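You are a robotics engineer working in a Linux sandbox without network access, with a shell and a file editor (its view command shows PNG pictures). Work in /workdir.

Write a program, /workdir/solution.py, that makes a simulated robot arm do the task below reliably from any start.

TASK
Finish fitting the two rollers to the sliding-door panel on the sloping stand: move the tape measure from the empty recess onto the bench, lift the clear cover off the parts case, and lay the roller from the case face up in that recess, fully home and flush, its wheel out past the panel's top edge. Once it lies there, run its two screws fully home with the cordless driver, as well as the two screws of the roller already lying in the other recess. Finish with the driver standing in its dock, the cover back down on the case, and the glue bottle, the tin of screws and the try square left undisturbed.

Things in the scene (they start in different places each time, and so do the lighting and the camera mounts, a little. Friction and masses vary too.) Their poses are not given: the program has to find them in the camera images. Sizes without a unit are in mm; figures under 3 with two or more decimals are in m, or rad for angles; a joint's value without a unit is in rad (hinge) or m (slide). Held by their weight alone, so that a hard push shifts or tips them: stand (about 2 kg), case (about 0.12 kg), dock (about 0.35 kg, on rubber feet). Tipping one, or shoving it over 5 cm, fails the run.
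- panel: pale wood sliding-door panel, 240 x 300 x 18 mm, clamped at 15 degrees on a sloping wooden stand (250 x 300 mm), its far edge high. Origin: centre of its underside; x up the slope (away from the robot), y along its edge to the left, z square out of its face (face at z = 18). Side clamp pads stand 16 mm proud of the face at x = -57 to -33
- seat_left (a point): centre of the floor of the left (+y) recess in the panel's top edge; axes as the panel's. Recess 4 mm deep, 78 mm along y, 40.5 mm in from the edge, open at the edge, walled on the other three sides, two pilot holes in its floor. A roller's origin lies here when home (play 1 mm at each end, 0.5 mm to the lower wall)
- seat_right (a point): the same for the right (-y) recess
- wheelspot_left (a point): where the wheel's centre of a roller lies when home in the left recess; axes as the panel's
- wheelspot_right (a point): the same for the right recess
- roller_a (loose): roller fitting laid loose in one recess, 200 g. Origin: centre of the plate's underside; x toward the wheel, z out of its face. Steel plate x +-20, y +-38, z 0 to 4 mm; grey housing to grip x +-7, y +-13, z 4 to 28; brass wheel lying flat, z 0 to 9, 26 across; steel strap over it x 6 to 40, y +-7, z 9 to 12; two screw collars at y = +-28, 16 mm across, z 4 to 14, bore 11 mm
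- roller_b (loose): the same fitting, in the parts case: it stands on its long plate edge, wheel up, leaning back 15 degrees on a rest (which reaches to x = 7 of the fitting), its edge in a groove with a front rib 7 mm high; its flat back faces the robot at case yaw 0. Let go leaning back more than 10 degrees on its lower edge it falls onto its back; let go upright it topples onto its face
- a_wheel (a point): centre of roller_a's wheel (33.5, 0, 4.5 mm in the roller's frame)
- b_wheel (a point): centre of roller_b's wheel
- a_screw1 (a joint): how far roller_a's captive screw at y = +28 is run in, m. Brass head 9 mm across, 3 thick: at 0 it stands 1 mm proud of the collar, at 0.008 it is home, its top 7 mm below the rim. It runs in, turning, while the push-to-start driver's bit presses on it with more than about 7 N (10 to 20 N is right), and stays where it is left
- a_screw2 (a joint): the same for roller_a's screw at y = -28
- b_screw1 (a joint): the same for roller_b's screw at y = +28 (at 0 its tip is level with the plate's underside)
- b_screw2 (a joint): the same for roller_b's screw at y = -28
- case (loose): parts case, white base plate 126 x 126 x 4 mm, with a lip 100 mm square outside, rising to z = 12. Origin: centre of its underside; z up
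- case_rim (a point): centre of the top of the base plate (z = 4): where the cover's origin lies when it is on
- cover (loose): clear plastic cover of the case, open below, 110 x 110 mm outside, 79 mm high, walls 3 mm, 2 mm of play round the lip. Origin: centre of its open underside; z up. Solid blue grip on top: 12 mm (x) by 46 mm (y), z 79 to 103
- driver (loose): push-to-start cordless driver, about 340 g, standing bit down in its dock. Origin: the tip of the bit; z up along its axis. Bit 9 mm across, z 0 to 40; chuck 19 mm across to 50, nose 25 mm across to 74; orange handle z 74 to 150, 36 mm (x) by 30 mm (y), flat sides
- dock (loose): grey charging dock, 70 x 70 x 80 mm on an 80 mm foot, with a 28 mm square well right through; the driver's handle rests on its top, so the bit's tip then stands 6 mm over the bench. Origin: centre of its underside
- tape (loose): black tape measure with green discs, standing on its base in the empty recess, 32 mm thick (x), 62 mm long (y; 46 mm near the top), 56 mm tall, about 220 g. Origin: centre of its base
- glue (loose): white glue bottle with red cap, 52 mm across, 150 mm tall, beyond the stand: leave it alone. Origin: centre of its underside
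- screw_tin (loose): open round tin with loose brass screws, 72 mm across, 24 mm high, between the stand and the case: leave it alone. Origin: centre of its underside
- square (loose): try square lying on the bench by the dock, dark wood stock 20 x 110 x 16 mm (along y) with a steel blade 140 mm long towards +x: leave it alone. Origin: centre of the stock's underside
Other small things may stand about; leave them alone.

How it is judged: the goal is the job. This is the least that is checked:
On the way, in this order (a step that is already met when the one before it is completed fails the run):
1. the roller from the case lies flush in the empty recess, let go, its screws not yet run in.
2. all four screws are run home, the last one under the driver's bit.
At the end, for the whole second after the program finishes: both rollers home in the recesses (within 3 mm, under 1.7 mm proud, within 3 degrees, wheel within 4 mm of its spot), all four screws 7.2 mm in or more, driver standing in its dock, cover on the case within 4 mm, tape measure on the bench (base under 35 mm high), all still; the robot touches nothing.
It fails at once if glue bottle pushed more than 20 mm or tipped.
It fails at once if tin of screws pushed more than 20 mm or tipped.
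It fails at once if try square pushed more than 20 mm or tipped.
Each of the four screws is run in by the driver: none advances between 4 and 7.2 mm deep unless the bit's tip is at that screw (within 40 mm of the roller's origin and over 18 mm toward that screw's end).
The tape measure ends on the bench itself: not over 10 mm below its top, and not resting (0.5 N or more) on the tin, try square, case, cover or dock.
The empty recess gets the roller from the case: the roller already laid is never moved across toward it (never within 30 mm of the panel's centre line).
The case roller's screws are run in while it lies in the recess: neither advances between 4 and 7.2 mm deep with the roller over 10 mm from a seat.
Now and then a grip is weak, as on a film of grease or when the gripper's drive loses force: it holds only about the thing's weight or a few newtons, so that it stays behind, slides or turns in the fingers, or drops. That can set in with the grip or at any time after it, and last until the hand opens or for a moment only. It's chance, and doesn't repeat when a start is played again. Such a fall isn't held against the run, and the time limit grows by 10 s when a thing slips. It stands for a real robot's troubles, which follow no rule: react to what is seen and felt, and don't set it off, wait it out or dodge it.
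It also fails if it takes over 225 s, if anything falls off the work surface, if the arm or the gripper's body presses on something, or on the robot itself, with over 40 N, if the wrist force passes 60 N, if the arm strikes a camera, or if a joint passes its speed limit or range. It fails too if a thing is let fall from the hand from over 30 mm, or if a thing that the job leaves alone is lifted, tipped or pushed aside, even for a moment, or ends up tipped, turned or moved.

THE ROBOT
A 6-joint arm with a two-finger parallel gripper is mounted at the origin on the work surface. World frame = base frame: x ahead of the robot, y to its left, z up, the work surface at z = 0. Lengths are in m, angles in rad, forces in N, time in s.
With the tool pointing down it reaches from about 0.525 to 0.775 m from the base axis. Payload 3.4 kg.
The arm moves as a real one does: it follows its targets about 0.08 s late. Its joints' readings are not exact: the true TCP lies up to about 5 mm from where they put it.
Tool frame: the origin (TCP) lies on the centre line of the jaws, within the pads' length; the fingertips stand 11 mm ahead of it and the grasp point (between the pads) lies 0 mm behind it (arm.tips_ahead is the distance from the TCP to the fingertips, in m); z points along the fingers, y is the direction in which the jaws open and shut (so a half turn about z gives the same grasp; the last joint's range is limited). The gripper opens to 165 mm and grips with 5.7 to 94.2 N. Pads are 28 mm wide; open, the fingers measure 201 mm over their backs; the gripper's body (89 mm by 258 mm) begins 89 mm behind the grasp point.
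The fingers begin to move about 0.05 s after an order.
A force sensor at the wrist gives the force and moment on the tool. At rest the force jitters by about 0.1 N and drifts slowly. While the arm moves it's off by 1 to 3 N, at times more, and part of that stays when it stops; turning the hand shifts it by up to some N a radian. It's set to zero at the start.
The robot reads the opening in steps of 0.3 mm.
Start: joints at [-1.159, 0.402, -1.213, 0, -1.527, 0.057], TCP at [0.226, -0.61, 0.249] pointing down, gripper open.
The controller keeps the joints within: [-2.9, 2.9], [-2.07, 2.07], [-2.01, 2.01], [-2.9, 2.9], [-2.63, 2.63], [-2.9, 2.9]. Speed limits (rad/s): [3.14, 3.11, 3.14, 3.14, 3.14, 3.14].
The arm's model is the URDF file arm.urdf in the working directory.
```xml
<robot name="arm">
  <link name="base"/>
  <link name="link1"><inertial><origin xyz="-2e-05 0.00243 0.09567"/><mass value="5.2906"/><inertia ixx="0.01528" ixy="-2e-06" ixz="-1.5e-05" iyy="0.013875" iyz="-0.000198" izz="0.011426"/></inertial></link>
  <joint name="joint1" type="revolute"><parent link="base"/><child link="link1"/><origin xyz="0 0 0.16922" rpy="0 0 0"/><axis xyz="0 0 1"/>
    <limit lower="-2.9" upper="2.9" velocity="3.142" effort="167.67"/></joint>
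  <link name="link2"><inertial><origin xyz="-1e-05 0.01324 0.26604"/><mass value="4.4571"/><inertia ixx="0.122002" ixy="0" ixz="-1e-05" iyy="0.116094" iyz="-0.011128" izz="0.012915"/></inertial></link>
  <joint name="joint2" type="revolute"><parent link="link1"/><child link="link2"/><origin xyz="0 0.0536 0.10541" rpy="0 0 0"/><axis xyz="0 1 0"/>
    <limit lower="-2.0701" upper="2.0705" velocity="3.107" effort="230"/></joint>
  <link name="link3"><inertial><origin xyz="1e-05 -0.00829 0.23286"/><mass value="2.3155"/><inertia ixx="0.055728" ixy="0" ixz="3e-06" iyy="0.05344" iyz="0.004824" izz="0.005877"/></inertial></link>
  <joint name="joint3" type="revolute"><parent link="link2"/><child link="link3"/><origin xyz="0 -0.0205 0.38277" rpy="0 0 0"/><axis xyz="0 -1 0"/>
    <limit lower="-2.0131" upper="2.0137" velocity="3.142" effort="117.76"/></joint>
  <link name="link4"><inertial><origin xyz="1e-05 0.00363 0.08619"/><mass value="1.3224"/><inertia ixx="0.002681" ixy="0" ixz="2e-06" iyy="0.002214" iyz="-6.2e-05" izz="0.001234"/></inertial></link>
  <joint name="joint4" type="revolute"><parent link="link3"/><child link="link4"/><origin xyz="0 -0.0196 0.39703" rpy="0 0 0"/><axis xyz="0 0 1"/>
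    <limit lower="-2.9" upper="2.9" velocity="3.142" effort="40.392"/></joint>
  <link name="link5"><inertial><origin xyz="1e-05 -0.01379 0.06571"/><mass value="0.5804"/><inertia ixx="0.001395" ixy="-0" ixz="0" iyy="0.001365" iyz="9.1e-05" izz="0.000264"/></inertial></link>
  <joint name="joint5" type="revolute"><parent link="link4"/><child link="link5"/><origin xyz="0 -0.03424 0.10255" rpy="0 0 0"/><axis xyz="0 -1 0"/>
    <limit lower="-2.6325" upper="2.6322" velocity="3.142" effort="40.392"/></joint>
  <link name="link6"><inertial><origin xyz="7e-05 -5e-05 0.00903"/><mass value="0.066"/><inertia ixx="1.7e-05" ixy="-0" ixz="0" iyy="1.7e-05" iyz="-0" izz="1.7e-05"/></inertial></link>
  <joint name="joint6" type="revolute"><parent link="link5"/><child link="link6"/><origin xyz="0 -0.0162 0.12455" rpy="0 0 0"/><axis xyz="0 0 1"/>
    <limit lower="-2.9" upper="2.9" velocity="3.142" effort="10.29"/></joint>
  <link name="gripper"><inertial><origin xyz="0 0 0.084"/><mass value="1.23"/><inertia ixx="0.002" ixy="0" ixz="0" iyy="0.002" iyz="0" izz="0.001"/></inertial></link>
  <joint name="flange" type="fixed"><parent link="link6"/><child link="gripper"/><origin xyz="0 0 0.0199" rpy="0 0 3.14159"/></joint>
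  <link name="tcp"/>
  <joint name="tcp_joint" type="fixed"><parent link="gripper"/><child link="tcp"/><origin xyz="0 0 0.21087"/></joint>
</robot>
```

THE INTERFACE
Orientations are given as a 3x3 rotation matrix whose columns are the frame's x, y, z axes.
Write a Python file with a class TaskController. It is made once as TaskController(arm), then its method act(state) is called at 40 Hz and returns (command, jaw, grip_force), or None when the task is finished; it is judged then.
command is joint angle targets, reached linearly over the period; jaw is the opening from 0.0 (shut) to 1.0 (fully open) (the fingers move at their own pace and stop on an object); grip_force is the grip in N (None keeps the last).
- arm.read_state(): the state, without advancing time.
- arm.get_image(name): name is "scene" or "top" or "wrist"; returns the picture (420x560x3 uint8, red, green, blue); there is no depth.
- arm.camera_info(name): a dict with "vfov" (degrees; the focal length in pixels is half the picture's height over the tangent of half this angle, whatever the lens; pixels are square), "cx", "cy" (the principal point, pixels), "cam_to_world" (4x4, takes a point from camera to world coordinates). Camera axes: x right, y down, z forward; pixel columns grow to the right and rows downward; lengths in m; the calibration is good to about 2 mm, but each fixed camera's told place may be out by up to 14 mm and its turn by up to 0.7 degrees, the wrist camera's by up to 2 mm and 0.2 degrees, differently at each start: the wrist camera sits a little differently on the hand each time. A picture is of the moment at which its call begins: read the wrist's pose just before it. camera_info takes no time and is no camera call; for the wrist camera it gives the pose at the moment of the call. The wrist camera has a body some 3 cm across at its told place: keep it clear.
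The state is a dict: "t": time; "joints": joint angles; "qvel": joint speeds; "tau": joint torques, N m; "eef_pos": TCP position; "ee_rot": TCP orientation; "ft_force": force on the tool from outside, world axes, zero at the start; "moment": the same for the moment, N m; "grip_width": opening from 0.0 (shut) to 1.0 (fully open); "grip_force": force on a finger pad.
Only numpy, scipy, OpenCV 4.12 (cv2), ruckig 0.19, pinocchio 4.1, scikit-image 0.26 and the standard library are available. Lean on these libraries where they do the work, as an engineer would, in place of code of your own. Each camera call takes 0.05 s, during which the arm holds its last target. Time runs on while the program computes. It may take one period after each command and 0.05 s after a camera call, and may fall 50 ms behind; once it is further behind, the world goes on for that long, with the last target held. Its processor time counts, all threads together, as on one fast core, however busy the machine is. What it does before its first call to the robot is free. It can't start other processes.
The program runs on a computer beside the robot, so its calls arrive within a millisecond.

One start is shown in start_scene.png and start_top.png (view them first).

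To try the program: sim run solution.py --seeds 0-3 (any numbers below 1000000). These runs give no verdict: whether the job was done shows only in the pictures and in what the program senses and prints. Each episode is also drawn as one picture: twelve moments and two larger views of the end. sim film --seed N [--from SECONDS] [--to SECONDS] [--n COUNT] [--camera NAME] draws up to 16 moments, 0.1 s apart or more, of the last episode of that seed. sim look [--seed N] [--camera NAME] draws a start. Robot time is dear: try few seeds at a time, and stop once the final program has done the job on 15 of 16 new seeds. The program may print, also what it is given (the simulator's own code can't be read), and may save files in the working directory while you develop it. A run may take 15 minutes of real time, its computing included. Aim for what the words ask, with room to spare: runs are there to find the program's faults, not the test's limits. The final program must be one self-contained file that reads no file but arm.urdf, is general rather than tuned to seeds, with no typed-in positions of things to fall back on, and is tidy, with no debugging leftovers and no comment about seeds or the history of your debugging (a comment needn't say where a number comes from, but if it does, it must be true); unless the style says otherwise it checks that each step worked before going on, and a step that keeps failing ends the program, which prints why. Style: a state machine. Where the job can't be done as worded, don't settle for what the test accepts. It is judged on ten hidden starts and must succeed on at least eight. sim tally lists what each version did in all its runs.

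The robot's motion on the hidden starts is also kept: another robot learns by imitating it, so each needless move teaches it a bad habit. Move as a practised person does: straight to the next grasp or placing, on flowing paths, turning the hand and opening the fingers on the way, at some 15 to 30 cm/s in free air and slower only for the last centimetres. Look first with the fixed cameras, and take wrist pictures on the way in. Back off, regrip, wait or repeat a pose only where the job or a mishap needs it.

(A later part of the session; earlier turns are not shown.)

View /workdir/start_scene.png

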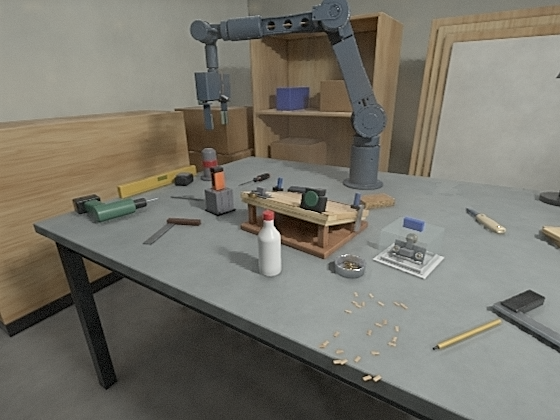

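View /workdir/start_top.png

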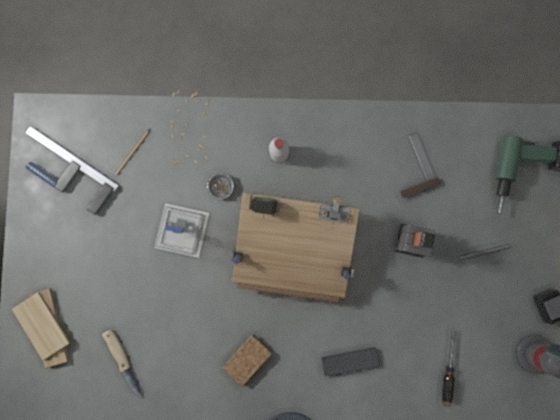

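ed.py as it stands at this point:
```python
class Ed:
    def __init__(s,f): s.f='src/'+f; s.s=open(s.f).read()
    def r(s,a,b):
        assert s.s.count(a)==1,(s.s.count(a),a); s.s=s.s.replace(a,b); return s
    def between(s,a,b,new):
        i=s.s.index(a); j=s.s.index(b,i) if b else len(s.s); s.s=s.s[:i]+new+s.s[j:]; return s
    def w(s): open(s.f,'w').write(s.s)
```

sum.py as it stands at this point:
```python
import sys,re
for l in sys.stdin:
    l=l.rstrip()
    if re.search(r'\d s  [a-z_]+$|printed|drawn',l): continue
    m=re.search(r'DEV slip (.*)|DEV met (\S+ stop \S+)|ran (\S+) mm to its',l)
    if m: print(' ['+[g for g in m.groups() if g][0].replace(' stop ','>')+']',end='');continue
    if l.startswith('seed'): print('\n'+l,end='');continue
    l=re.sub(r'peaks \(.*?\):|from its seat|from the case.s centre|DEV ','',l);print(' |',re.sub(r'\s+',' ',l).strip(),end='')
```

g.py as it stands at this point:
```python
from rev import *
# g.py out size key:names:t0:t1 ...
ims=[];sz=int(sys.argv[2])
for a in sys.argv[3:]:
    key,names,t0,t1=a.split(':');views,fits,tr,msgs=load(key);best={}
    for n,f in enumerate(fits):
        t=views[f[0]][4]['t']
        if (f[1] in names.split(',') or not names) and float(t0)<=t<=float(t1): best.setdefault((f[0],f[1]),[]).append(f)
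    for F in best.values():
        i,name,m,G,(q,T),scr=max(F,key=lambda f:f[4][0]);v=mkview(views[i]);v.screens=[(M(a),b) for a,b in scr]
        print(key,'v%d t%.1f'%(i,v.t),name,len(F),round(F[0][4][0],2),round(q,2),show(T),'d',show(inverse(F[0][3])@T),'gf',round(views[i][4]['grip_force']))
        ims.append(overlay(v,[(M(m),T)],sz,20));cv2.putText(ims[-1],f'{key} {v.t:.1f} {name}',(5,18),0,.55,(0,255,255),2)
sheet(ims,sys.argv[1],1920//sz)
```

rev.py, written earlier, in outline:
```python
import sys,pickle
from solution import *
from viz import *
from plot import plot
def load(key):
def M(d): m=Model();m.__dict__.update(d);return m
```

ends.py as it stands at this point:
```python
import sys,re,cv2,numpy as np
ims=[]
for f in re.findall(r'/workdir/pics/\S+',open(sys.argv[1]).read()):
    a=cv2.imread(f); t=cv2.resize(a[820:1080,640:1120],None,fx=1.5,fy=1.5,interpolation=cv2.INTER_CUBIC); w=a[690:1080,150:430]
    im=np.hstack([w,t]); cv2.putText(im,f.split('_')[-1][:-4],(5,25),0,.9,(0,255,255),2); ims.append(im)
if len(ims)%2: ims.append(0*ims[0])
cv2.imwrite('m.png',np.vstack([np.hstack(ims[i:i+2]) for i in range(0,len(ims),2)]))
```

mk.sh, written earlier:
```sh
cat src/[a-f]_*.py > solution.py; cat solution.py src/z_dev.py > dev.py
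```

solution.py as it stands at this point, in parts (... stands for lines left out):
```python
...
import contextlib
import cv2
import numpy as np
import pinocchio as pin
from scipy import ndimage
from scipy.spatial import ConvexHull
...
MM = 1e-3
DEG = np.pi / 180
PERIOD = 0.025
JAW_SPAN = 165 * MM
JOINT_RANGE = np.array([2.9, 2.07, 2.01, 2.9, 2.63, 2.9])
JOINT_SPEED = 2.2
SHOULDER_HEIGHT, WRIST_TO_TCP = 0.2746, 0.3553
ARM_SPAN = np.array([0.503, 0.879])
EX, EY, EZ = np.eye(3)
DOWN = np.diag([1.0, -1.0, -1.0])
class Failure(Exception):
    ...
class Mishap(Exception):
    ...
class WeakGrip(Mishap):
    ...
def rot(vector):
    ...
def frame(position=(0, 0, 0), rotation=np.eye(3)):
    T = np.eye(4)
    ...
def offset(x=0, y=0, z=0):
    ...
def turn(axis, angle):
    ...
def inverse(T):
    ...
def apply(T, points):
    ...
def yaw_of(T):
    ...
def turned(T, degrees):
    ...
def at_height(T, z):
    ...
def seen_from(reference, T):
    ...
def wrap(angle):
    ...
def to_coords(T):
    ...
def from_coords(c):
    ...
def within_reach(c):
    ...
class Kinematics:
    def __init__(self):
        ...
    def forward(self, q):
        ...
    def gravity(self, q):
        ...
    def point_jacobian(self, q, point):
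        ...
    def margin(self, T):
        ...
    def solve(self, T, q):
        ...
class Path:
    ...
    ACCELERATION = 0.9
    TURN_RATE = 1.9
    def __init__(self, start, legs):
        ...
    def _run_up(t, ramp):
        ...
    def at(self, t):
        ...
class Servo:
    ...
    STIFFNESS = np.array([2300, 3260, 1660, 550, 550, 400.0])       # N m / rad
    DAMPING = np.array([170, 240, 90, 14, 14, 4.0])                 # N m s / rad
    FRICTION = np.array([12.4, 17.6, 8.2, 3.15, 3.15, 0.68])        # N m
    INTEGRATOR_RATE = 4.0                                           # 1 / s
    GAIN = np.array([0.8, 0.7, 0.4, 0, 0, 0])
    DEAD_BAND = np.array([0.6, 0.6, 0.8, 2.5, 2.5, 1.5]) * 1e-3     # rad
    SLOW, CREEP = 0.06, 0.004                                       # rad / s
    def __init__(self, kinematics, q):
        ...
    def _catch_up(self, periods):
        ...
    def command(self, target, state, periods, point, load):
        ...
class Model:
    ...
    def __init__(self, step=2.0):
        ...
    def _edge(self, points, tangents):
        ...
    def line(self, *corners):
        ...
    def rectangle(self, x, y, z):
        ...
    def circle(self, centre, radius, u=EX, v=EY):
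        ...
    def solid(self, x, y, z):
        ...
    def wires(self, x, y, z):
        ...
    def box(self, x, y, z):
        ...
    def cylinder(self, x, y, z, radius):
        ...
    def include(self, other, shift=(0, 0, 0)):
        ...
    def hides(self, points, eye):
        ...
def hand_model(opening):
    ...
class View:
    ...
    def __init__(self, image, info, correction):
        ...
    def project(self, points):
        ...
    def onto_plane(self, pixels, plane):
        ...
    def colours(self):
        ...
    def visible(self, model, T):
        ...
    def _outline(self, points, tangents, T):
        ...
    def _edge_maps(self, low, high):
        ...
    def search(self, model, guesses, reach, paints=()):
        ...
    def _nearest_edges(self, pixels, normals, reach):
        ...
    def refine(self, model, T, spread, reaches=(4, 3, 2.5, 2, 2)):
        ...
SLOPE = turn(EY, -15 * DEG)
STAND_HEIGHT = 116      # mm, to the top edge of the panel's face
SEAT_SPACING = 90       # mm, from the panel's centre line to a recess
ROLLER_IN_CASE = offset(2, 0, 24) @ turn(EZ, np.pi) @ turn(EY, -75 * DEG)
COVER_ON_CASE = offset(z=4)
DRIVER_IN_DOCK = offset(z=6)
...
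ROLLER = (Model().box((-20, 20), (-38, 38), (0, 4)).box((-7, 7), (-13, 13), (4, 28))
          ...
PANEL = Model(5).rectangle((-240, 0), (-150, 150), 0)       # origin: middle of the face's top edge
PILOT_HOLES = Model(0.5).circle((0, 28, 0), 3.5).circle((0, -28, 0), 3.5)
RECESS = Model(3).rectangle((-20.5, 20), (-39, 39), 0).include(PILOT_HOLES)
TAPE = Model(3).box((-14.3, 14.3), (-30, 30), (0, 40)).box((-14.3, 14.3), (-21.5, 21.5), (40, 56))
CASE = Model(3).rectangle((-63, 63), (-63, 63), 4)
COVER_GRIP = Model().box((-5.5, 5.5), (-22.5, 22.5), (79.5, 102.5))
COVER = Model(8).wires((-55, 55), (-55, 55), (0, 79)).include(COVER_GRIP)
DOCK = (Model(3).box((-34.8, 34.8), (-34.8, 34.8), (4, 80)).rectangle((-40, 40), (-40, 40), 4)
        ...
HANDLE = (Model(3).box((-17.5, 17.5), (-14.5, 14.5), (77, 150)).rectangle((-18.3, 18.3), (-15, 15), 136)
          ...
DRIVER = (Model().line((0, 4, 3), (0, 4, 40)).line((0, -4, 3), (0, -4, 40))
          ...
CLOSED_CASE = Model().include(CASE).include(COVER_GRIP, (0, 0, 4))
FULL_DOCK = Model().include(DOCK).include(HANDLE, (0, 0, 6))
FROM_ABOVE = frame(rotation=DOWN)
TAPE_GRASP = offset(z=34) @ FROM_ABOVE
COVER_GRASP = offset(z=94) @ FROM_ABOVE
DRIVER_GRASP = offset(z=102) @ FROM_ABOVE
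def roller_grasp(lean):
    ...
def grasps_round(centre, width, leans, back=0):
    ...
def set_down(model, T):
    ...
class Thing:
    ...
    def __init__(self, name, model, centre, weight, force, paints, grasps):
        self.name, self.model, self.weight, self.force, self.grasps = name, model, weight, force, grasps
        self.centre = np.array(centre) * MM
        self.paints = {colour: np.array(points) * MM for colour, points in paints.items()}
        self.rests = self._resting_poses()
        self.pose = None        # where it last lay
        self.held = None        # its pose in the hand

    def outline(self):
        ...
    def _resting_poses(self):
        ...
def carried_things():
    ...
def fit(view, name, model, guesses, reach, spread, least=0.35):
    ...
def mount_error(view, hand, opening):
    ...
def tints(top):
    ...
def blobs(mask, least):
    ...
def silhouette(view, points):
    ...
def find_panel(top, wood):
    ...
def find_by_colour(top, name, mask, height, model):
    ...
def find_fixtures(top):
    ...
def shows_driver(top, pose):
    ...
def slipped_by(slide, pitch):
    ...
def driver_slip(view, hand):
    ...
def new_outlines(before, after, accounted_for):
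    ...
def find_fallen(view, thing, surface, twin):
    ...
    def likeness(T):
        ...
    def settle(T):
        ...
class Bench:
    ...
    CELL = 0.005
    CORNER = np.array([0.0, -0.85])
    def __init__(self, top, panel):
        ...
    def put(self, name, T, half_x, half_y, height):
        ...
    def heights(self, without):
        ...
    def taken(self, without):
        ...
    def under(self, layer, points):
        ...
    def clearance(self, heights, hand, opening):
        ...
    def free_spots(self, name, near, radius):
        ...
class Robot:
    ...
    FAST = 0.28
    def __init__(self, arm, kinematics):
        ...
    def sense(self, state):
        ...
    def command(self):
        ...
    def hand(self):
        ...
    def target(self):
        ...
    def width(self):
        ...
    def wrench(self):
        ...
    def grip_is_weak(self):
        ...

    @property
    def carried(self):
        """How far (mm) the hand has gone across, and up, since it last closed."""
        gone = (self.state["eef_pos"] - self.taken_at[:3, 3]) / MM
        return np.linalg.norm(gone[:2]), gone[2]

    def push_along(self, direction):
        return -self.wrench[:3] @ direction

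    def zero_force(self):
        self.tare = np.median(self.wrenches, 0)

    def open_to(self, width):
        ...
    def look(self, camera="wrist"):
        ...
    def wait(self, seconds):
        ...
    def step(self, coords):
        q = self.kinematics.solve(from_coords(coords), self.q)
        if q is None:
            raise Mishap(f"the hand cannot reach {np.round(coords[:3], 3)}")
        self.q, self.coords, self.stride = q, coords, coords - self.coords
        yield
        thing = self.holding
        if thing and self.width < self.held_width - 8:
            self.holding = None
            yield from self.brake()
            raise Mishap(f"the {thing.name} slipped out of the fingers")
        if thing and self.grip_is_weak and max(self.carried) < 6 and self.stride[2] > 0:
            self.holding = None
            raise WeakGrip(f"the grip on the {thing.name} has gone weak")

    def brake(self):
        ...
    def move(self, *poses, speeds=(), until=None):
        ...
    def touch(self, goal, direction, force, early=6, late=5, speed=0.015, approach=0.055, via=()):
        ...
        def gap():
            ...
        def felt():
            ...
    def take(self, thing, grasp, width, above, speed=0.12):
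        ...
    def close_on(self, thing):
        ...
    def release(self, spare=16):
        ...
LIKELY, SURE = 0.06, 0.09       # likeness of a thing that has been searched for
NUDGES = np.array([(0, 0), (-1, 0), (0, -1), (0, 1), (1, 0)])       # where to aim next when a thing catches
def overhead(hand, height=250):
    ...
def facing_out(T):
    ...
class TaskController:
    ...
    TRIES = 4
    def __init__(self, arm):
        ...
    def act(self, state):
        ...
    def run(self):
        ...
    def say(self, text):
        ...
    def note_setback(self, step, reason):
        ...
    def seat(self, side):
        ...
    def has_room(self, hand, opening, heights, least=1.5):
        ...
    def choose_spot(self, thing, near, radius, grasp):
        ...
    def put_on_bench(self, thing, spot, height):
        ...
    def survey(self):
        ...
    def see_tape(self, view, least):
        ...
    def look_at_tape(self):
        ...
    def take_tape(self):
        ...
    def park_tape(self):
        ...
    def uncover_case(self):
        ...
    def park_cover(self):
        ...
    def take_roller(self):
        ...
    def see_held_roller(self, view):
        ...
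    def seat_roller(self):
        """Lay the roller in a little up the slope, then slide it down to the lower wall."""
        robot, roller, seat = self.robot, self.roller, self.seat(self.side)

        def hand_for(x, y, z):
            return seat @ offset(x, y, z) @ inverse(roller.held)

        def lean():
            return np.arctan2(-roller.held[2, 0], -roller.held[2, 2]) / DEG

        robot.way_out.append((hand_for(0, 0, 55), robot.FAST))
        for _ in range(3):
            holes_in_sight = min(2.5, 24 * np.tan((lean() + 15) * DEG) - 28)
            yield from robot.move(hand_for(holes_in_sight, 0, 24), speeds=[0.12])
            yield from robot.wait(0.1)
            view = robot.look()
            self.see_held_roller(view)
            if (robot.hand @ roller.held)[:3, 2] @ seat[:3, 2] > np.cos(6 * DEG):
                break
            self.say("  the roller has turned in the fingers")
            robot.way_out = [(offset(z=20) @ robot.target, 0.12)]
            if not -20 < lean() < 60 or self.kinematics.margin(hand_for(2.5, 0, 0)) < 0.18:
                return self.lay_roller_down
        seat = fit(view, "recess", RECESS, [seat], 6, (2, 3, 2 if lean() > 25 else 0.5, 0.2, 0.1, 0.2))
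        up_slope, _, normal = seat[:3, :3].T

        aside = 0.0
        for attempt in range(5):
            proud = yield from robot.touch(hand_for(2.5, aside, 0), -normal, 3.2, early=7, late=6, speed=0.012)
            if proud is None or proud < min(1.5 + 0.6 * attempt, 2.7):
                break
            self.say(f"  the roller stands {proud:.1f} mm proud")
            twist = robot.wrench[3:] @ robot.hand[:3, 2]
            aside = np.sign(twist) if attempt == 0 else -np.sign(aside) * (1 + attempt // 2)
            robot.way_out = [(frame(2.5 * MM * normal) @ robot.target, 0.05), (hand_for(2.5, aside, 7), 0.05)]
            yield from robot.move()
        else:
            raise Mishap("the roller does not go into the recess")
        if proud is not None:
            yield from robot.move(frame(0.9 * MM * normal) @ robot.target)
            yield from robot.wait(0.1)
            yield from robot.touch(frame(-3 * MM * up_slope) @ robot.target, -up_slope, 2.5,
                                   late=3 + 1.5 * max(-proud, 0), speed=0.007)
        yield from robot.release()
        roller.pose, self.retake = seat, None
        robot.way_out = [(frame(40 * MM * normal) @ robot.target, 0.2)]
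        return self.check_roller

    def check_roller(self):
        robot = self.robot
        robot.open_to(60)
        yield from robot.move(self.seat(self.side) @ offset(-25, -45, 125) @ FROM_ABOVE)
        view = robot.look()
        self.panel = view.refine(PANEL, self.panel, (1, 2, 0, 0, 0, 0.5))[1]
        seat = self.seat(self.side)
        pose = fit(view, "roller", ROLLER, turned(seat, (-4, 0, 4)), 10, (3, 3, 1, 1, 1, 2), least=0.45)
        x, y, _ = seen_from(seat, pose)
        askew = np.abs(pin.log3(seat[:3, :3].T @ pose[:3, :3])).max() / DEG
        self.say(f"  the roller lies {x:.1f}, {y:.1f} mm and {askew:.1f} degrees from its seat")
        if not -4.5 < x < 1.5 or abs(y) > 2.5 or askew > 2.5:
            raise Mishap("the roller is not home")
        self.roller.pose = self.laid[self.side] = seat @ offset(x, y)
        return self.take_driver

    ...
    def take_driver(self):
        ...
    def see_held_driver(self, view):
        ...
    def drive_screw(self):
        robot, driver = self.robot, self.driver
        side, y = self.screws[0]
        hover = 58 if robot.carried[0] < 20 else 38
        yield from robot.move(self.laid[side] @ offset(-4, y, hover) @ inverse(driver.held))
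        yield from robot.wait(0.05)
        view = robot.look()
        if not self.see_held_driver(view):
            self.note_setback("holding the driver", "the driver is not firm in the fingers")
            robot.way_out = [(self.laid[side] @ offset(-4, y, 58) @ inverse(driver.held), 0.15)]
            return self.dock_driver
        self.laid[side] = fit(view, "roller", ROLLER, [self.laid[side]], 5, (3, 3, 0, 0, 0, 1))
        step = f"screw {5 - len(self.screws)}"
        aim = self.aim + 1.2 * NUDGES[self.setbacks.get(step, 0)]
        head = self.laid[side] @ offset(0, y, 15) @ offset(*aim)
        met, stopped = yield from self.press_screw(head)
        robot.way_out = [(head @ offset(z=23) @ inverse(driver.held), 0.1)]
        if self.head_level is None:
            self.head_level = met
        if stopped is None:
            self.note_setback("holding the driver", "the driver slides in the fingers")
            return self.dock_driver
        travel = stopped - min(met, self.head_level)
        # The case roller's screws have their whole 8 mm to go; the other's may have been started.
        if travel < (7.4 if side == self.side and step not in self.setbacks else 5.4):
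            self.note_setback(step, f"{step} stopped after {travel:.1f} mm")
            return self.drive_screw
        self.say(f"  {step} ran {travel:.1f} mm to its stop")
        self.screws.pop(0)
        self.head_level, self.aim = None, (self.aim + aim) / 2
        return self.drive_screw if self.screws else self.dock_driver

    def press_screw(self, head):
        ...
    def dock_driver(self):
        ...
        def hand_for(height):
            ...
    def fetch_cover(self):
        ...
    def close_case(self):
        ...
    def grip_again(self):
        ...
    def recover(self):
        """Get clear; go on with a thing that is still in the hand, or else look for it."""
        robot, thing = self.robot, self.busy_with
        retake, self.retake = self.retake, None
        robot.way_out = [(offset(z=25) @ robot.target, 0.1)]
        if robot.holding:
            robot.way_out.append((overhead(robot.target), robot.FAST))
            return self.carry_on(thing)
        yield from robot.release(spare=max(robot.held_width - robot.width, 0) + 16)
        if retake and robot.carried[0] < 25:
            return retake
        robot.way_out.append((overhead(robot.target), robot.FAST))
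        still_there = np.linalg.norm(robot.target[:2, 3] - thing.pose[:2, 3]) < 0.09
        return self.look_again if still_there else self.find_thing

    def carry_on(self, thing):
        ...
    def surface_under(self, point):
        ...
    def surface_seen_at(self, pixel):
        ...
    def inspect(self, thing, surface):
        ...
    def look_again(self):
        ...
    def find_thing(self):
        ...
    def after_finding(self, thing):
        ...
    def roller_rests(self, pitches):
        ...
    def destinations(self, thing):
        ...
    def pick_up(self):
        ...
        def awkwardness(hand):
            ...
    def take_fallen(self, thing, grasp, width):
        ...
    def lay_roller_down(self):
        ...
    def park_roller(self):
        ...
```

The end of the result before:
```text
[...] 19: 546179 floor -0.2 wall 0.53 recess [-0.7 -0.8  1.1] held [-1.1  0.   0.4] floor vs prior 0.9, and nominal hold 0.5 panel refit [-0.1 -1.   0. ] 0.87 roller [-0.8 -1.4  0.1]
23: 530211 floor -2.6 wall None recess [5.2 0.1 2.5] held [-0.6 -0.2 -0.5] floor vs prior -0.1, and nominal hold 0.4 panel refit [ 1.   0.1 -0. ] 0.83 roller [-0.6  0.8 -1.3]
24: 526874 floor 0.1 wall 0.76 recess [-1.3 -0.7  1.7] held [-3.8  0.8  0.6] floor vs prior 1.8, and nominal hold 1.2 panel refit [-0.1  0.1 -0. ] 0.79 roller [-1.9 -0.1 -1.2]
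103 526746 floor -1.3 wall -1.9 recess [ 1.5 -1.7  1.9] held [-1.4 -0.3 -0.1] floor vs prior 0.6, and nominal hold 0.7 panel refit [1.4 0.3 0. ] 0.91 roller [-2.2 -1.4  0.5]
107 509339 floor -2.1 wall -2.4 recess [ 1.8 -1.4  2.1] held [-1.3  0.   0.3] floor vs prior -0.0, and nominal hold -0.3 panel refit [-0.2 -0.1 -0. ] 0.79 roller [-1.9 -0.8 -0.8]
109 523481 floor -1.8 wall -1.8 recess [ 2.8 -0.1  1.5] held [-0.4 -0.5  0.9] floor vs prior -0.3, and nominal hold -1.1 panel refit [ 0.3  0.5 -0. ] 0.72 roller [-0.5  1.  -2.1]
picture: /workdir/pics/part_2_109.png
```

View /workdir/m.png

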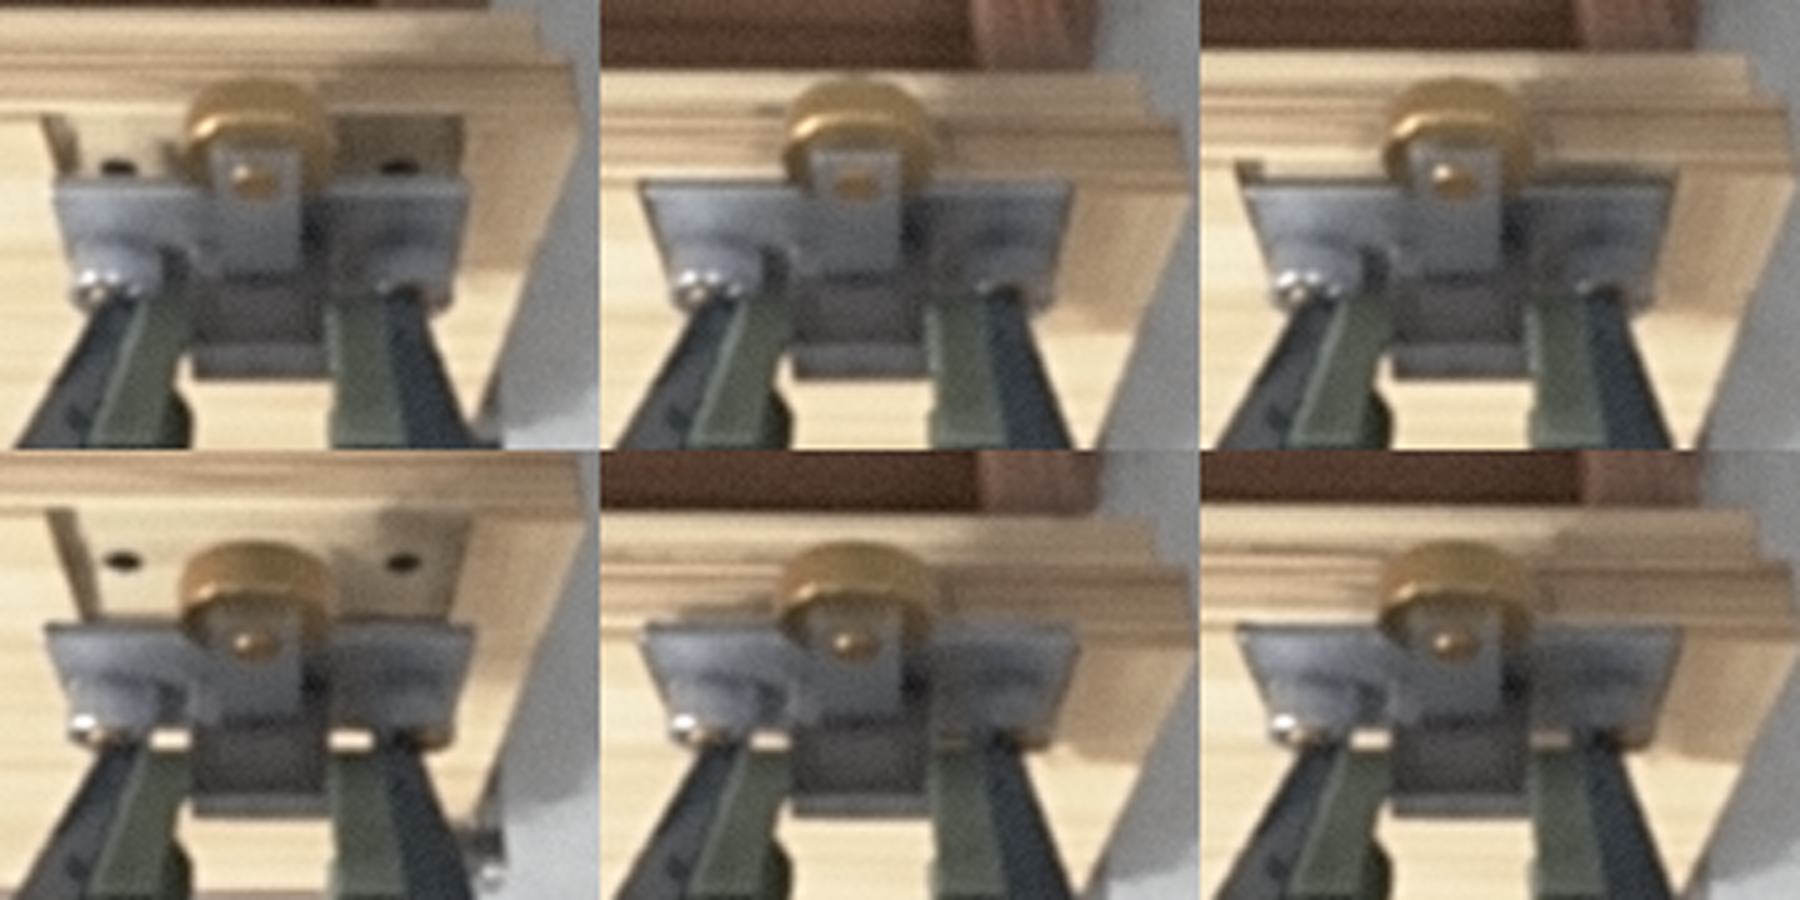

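```bash
cd /workdir; python3 - <<'E'
from ed import *
e=Ed('f_task.py')
e.r('-4.5 < x < 1.5','-3.6 < x < 1.5')
e.r('min(1.5 + 0.6 * attempt, 2.7)','min(1.1 + 0.7 * attempt, 2.7)')
e.r('        up_slope, _, normal = seat[:3, :3].T\n','        normal = seat[:3, 2]\n')
e.between('        if proud is not None:\n            yield from robot.move(frame(0.9','    def check_roller','''        home = yield from self.slide_home(seat, proud or 0)
        yield from robot.release()
        roller.pose, self.retake = seat, None
        if not home:
            raise Mishap("the roller does not meet the recess's lower wall")
        robot.way_out = [(frame(40 * MM * normal) @ robot.target, 0.2)]
        return self.check_roller

    def slide_home(self, seat, proud):
        """Slide the roller just over the floor; True once the lower wall is felt."""
        robot, landing = self.robot, self.robot.target
        up_slope, _, normal = seat[:3, :3].T
        for attempt in range(2):
            if attempt:
                self.say("  the lower wall is not felt: letting the roller settle flat")
                yield from robot.move(frame(MM * (normal + up_slope)) @ landing, speeds=[0.03])
                yield from robot.release()
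                yield from robot.close_on(self.roller)
            yield from robot.move(frame(0.9 * MM * normal) @ robot.target)
            yield from robot.wait(0.1)
            # The recess is seen at a slant, so a floor that lay deeper than it looked has its wall further off.
            if (yield from robot.touch(frame(-3 * MM * up_slope) @ robot.target, -up_slope, 2.5,
                                       late=3 + 2 * attempt + 1.5 * max(-proud, 0), speed=0.007)) is not None:
                return True
        return False

''')
e.r('''        if stopped is None:
''','''        if stopped is None or stopped - self.head_level > 9.5:
''')
e.w()
E
sh mk.sh; python3 -m pyflakes solution.py; awk 'length>120{print FNR}' solution.py; cp dev.py dev2.py; cat >> dev2.py <<'E'
_shr=_Base.see_held_roller
def _s(s,v):
    _shr(s,v)
    if not hasattr(s,'tilted'):
        s.tilted=1; s.roller.held=s.roller.held@offset(20)@turn(EY,-4.9*DEG)@offset(-20)
_Base.see_held_roller=_s
E
sim run dev2.py --seeds 103 > o4.txt; python3 sum.py < o4.txt
```

```text

seed 103: ran (56.78 s) | {'wrist_N': 18.45, 'joint_speed': 0.68} | key 526746 | touch 0.1 | touch 0.3 | touch -1.8 | touch -2.0 | 23.8 s the roller lies -2.6, -1.3 mm and 0.7 degrees [1.3>9.4] [8.1] [1.1>9.3] [8.2] [2.1>9.2] [7.1] [2.9>9.2] [6.3] | touch -0.2 | touch 0.4 | 55.4 s the cover lies 0.2, -0.6 mm | 55.4 s the job is done | 1 run
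```

```bash
cd /workdir; cp dev.py dev2.py; cat >> dev2.py <<'E'
_shr=_Base.see_held_roller; _S=[]
def _s(s,v):
    _shr(s,v); _S.append(s)
_Base.see_held_roller=_s
_fit=fit
def fit(v,name,*a,**k):
    if name=='recess' and len(_S)==1: r=_S[0].roller; r.held=r.held@offset(20)@turn(EY,-8*DEG)@offset(-20)
    return _fit(v,name,*a,**k)
E
sim run dev2.py --seeds 109 > o4.txt; python3 sum.py < o4.txt;  python3 g.py m.png 500 523481:ROLLER:22:30
```

View /workdir/m.png

```text

seed 109: ran (39.61 s, 3.13 s of it while the program computed) | {'wrist_N': 16.56, 'joint_speed': 0.66} | key 523481 | touch -0.1 | touch 0.3 | touch -2.4 | touch None | 23.2 s the lower wall is not felt: letting the roller settle flat | 24.5 s the fingers closed to 3 mm on the roller, not 26 mm | 37.4 s giving up: the roller lies where the hand cannot take it | 1 run
Traceback (most recent call last):
  File "/workdir/g.py", line 13, in <module>
    sheet(ims,sys.argv[1],1920//sz)
    ~~~~~^^^^^^^^^^^^^^^^^^^^^^^^^^
  File "/workdir/viz.py", line 16, in sheet
    cv2.imwrite(fn,np.vstack([np.hstack(ims[i:i+n]) for i in range(0,len(ims),n)]))
                   ~~~~~~~~~^^^^^^^^^^^^^^^^^^^^^^^^^^^^^^^^^^^^^^^^^^^^^^^^^^^^^^
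ValueError: need at least one array to concatenate
```

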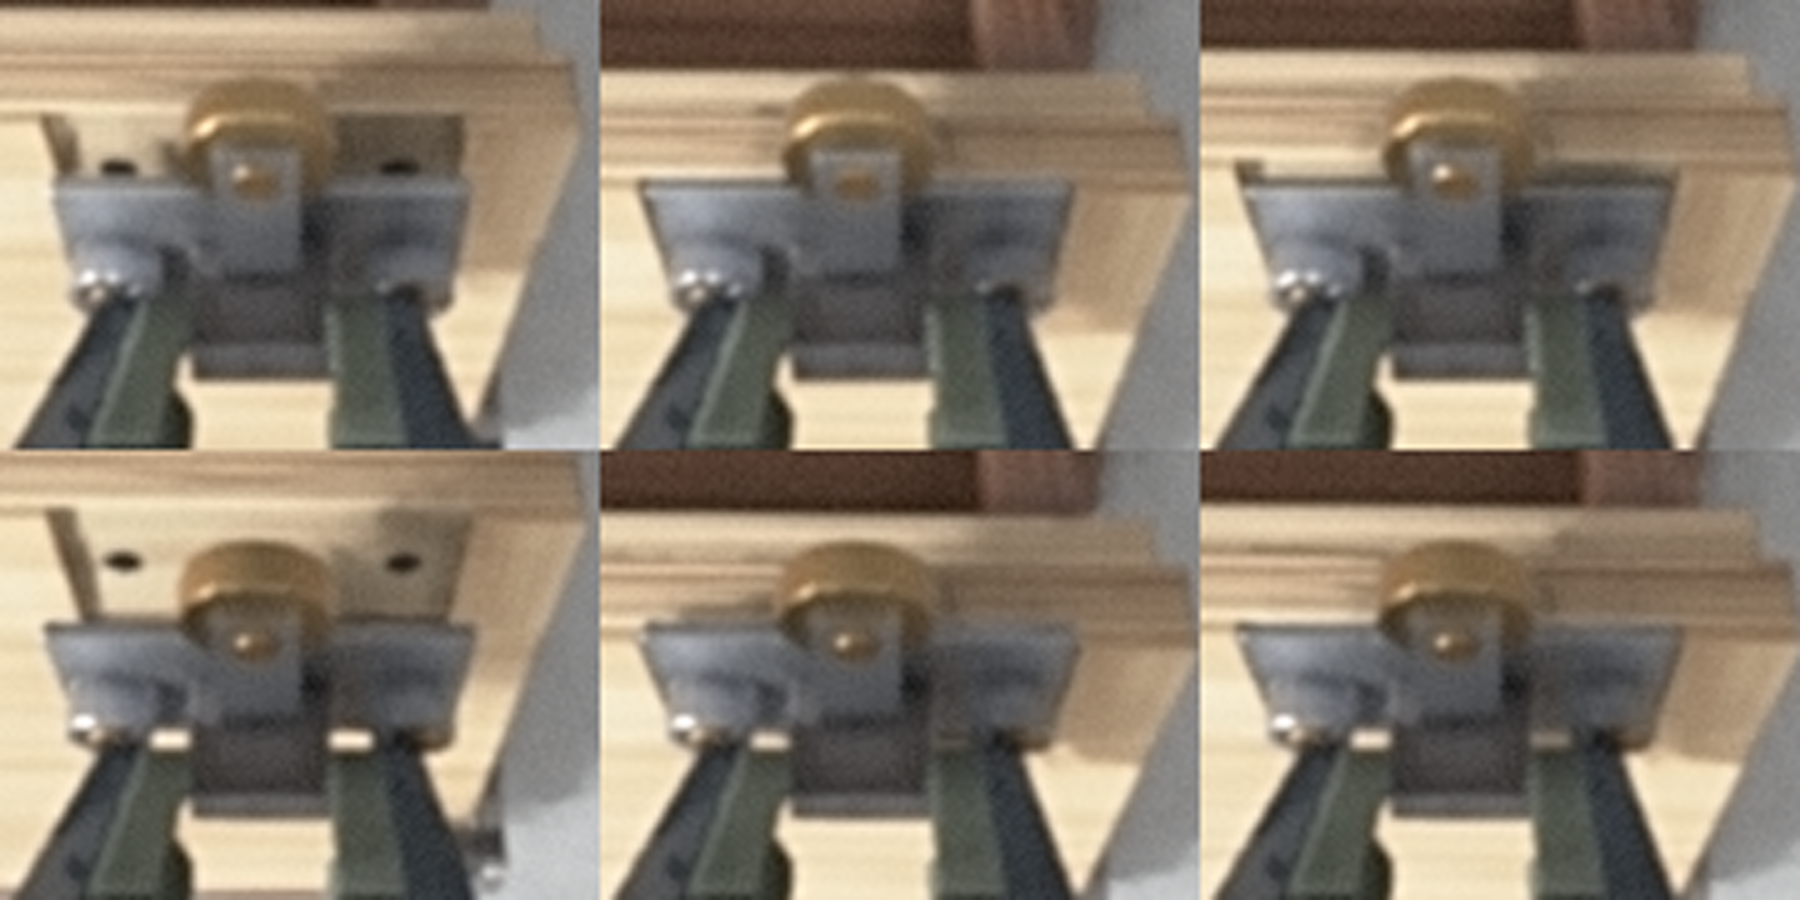

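```bash
cd /workdir; sim film --seed 109 --from 23.2 --to 24.7 --n 16 --camera wrist | awk '{print $2}' | xargs -I{} cp {} m.png
```

View /workdir/m.png

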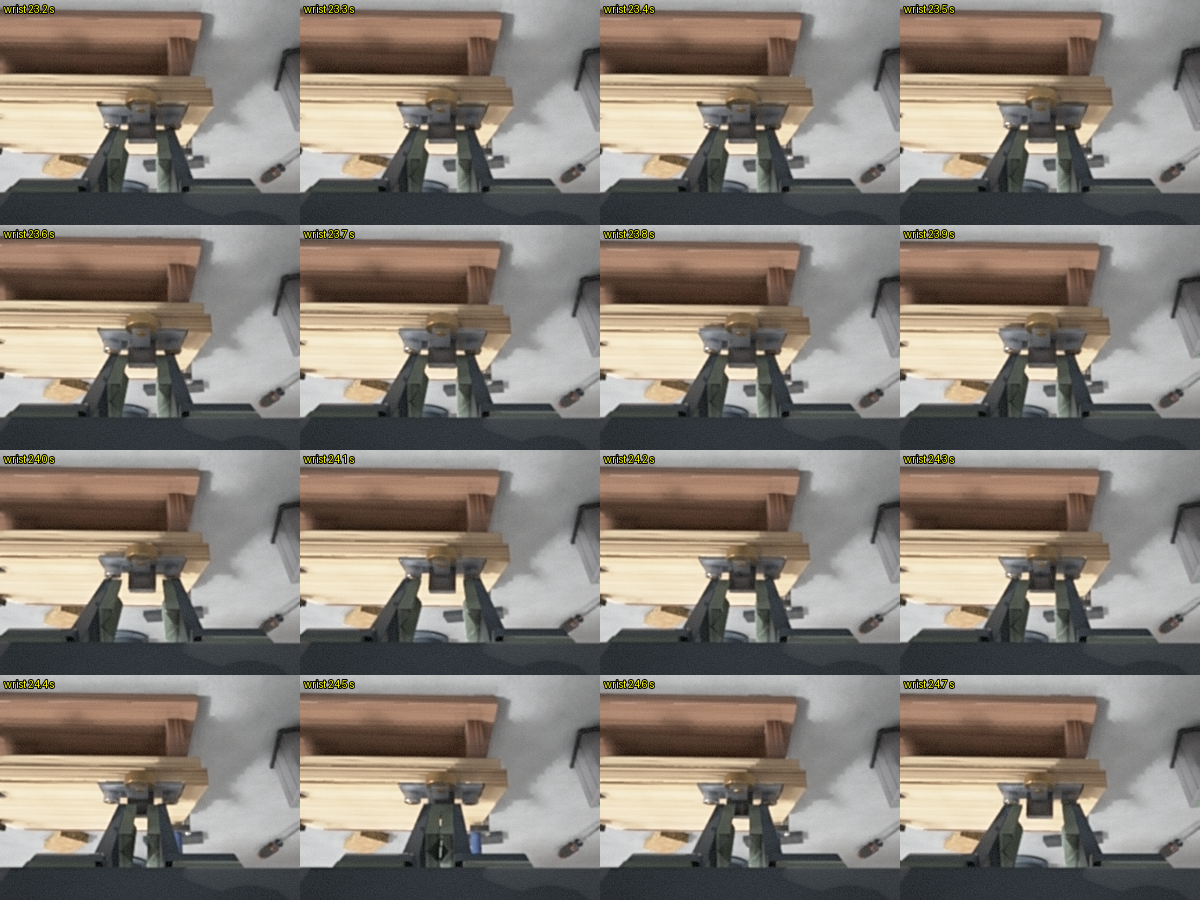

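```bash
cd /workdir; tail -12 o4.txt; cat > t8.py <<'E'
from rev import *
views,fits,tr,msgs=load('523481')
tape,cover,roller,driver=carried_things()
roller.pose=[x for x in fits if x[1]=='ROLLER'][1][4][1]
R=[x for x in fits if x[1]=='RECESS'][0][4][1]
print([(i,v[0],round(v[4]['t'],1)) for i,v in enumerate(views)])
sheet([v[1][:,:,::-1] for v in views[6:]],n=3)
E
python3 t8.py
```

View /workdir/m.png

```text
      13.0 s  take_roller
      16.8 s  seat_roller
     DEV touch -2.4
     DEV touch None
      23.2 s    the lower wall is not felt: letting the roller settle flat
      24.5 s    the fingers closed to 3 mm on the roller, not 26 mm
      24.5 s  recover
      24.7 s  find_thing
      37.4 s  pick_up
      37.4 s  giving up: the roller lies where the hand cannot take it
seed 109 drawn, picture: /workdir/pics/film_122_109.png
1 run
[(0, 'top', 0.0), (1, 'wrist', 0.1), (2, 'wrist', 2.8), (3, 'wrist', 9.1), (4, 'wrist', 15.4), (5, 'wrist', 19.9), (6, 'top', 28.2), (7, 'wrist', 31.5), (8, 'wrist', 34.0), (9, 'wrist', 37.4)]
```

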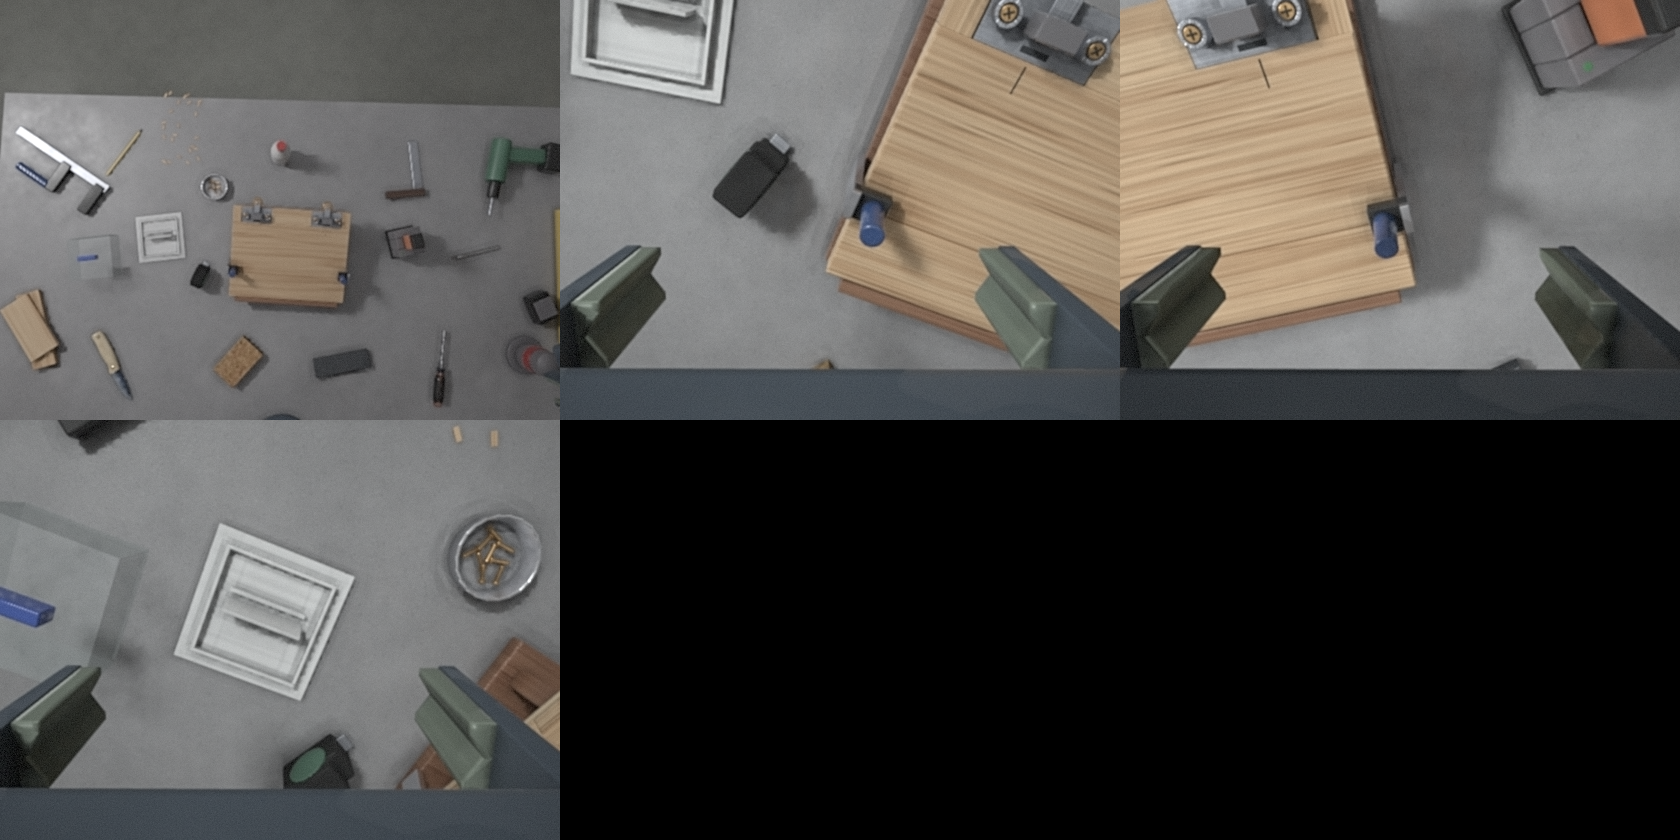

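```bash
cd /workdir; python3 - <<'E'
from ed import *
e=Ed('f_task.py')
e.between('    def slide_home','    def check_roller','''    def slide_home(self, seat, proud):
        """Slide the roller just over the floor to the lower wall; back again, and False, if none is felt."""
        robot, (up_slope, _, normal) = self.robot, seat[:3, :3].T
        start = frame(0.9 * MM * normal) @ robot.target
        yield from robot.move(start)
        yield from robot.wait(0.1)
        # The recess is seen at a slant, so a floor that lay deeper than it looked has its wall further off.
        wall = yield from robot.touch(frame(-3 * MM * up_slope) @ start, -up_slope, 2.5,
                                      late=3.5 + 1.5 * max(-proud, 0), speed=0.007)
        if wall is None:
            yield from robot.move(start, speeds=[0.03])
        return wall is not None

''')
e.w()
e=Ed('e_robot.py')
e.r('''            self.holding = None
            yield from self.brake()
''','''            self.holding = None
            if self.has_moved_off:
                thing.pose = self.hand @ thing.held
            yield from self.brake()
''')
e.r('''    def push_along''','''    @property
    def has_moved_off(self):
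        return self.carried[0] > 25

    def push_along''').w()
Ed('f_task.py').r('retake and robot.carried[0] < 25','retake and not robot.has_moved_off').r('58 if robot.carried[0] < 20 else 38','38 if robot.has_moved_off else 58').w()
Ed('d_things.py').r('# where it last lay','# where it last lay, or slipped from the hand').w()
E
sh mk.sh; python3 -m pyflakes solution.py; tail -8 dev2.py > patch.txt; cat dev.py patch.txt > dev2.py
sim run dev2.py --seeds 109 > o4.txt; python3 sum.py < o4.txt; echo "526746 seat_roller 2.9
509339 seat_roller 1.8" > drops.txt;  sim run dev.py --seeds 103,107 > o5.txt; python3 sum.py < o5.txt; : > drops.txt; cat o4.txt o5.txt > o45.txt; python3 ends.py o45.txt
```

View /workdir/m.png

```text

seed 109: ran (68.31 s, 1.43 s of it while the program computed) | {'wrist_N': 16.96, 'joint_speed': 0.66} | key 523481 | touch -0.3 | 10.3 s the grip on the cover has gone weak | touch -0.0 | touch -0.9 | touch None | 24.4 s the roller does not meet the recess's lower wall | touch -1.5 | touch -1.4 | 34.6 s the roller lies 0.2, -0.9 mm and 1.3 degrees [4.9>11.5] [6.6] [3.4>11.2] [7.8] [2.5>10.6] [8.1] [2.1>10.2] [8.1] | touch -0.1 | touch 0.4 | 66.9 s the cover lies -0.3, -0.2 mm | 66.9 s the job is done | 1 run
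seed 103: ran (62.15 s, 0.9 s of it while the program computed) | {'wrist_N': 18.45, 'joint_speed': 0.68} | key 526746 | touch 0.1 | touch 0.3 | FORCED DROP ['seat_roller', '2.9'] [0.579 0.049 0.163] | 19.8 s the roller slipped out of the fingers | touch -0.3 | touch -0.4 | 29.4 s the roller lies -2.4, -1.3 mm and 0.9 degrees [1.3>9.4] [8.1] [1.1>9.3] [8.1] [2.1>9.2] [7.1] [2.8>9.1] [6.3] | touch -0.2 | touch 0.4 | 60.8 s the cover lies 0.0, -0.4 mm | 60.8 s the job is done
seed 107: ran (22.53 s, 0.81 s of it while the program computed) | {'wrist_N': 15.31, 'joint_speed': 0.66} | key 509339 | touch -0.7 | touch 3.1 | FORCED DROP ['seat_roller', '1.8'] [0.565 0.18 0.186] | 18.9 s the roller slipped out of the fingers | 20.4 s giving up: the roller lies where the hand cannot take it | 2 run
```

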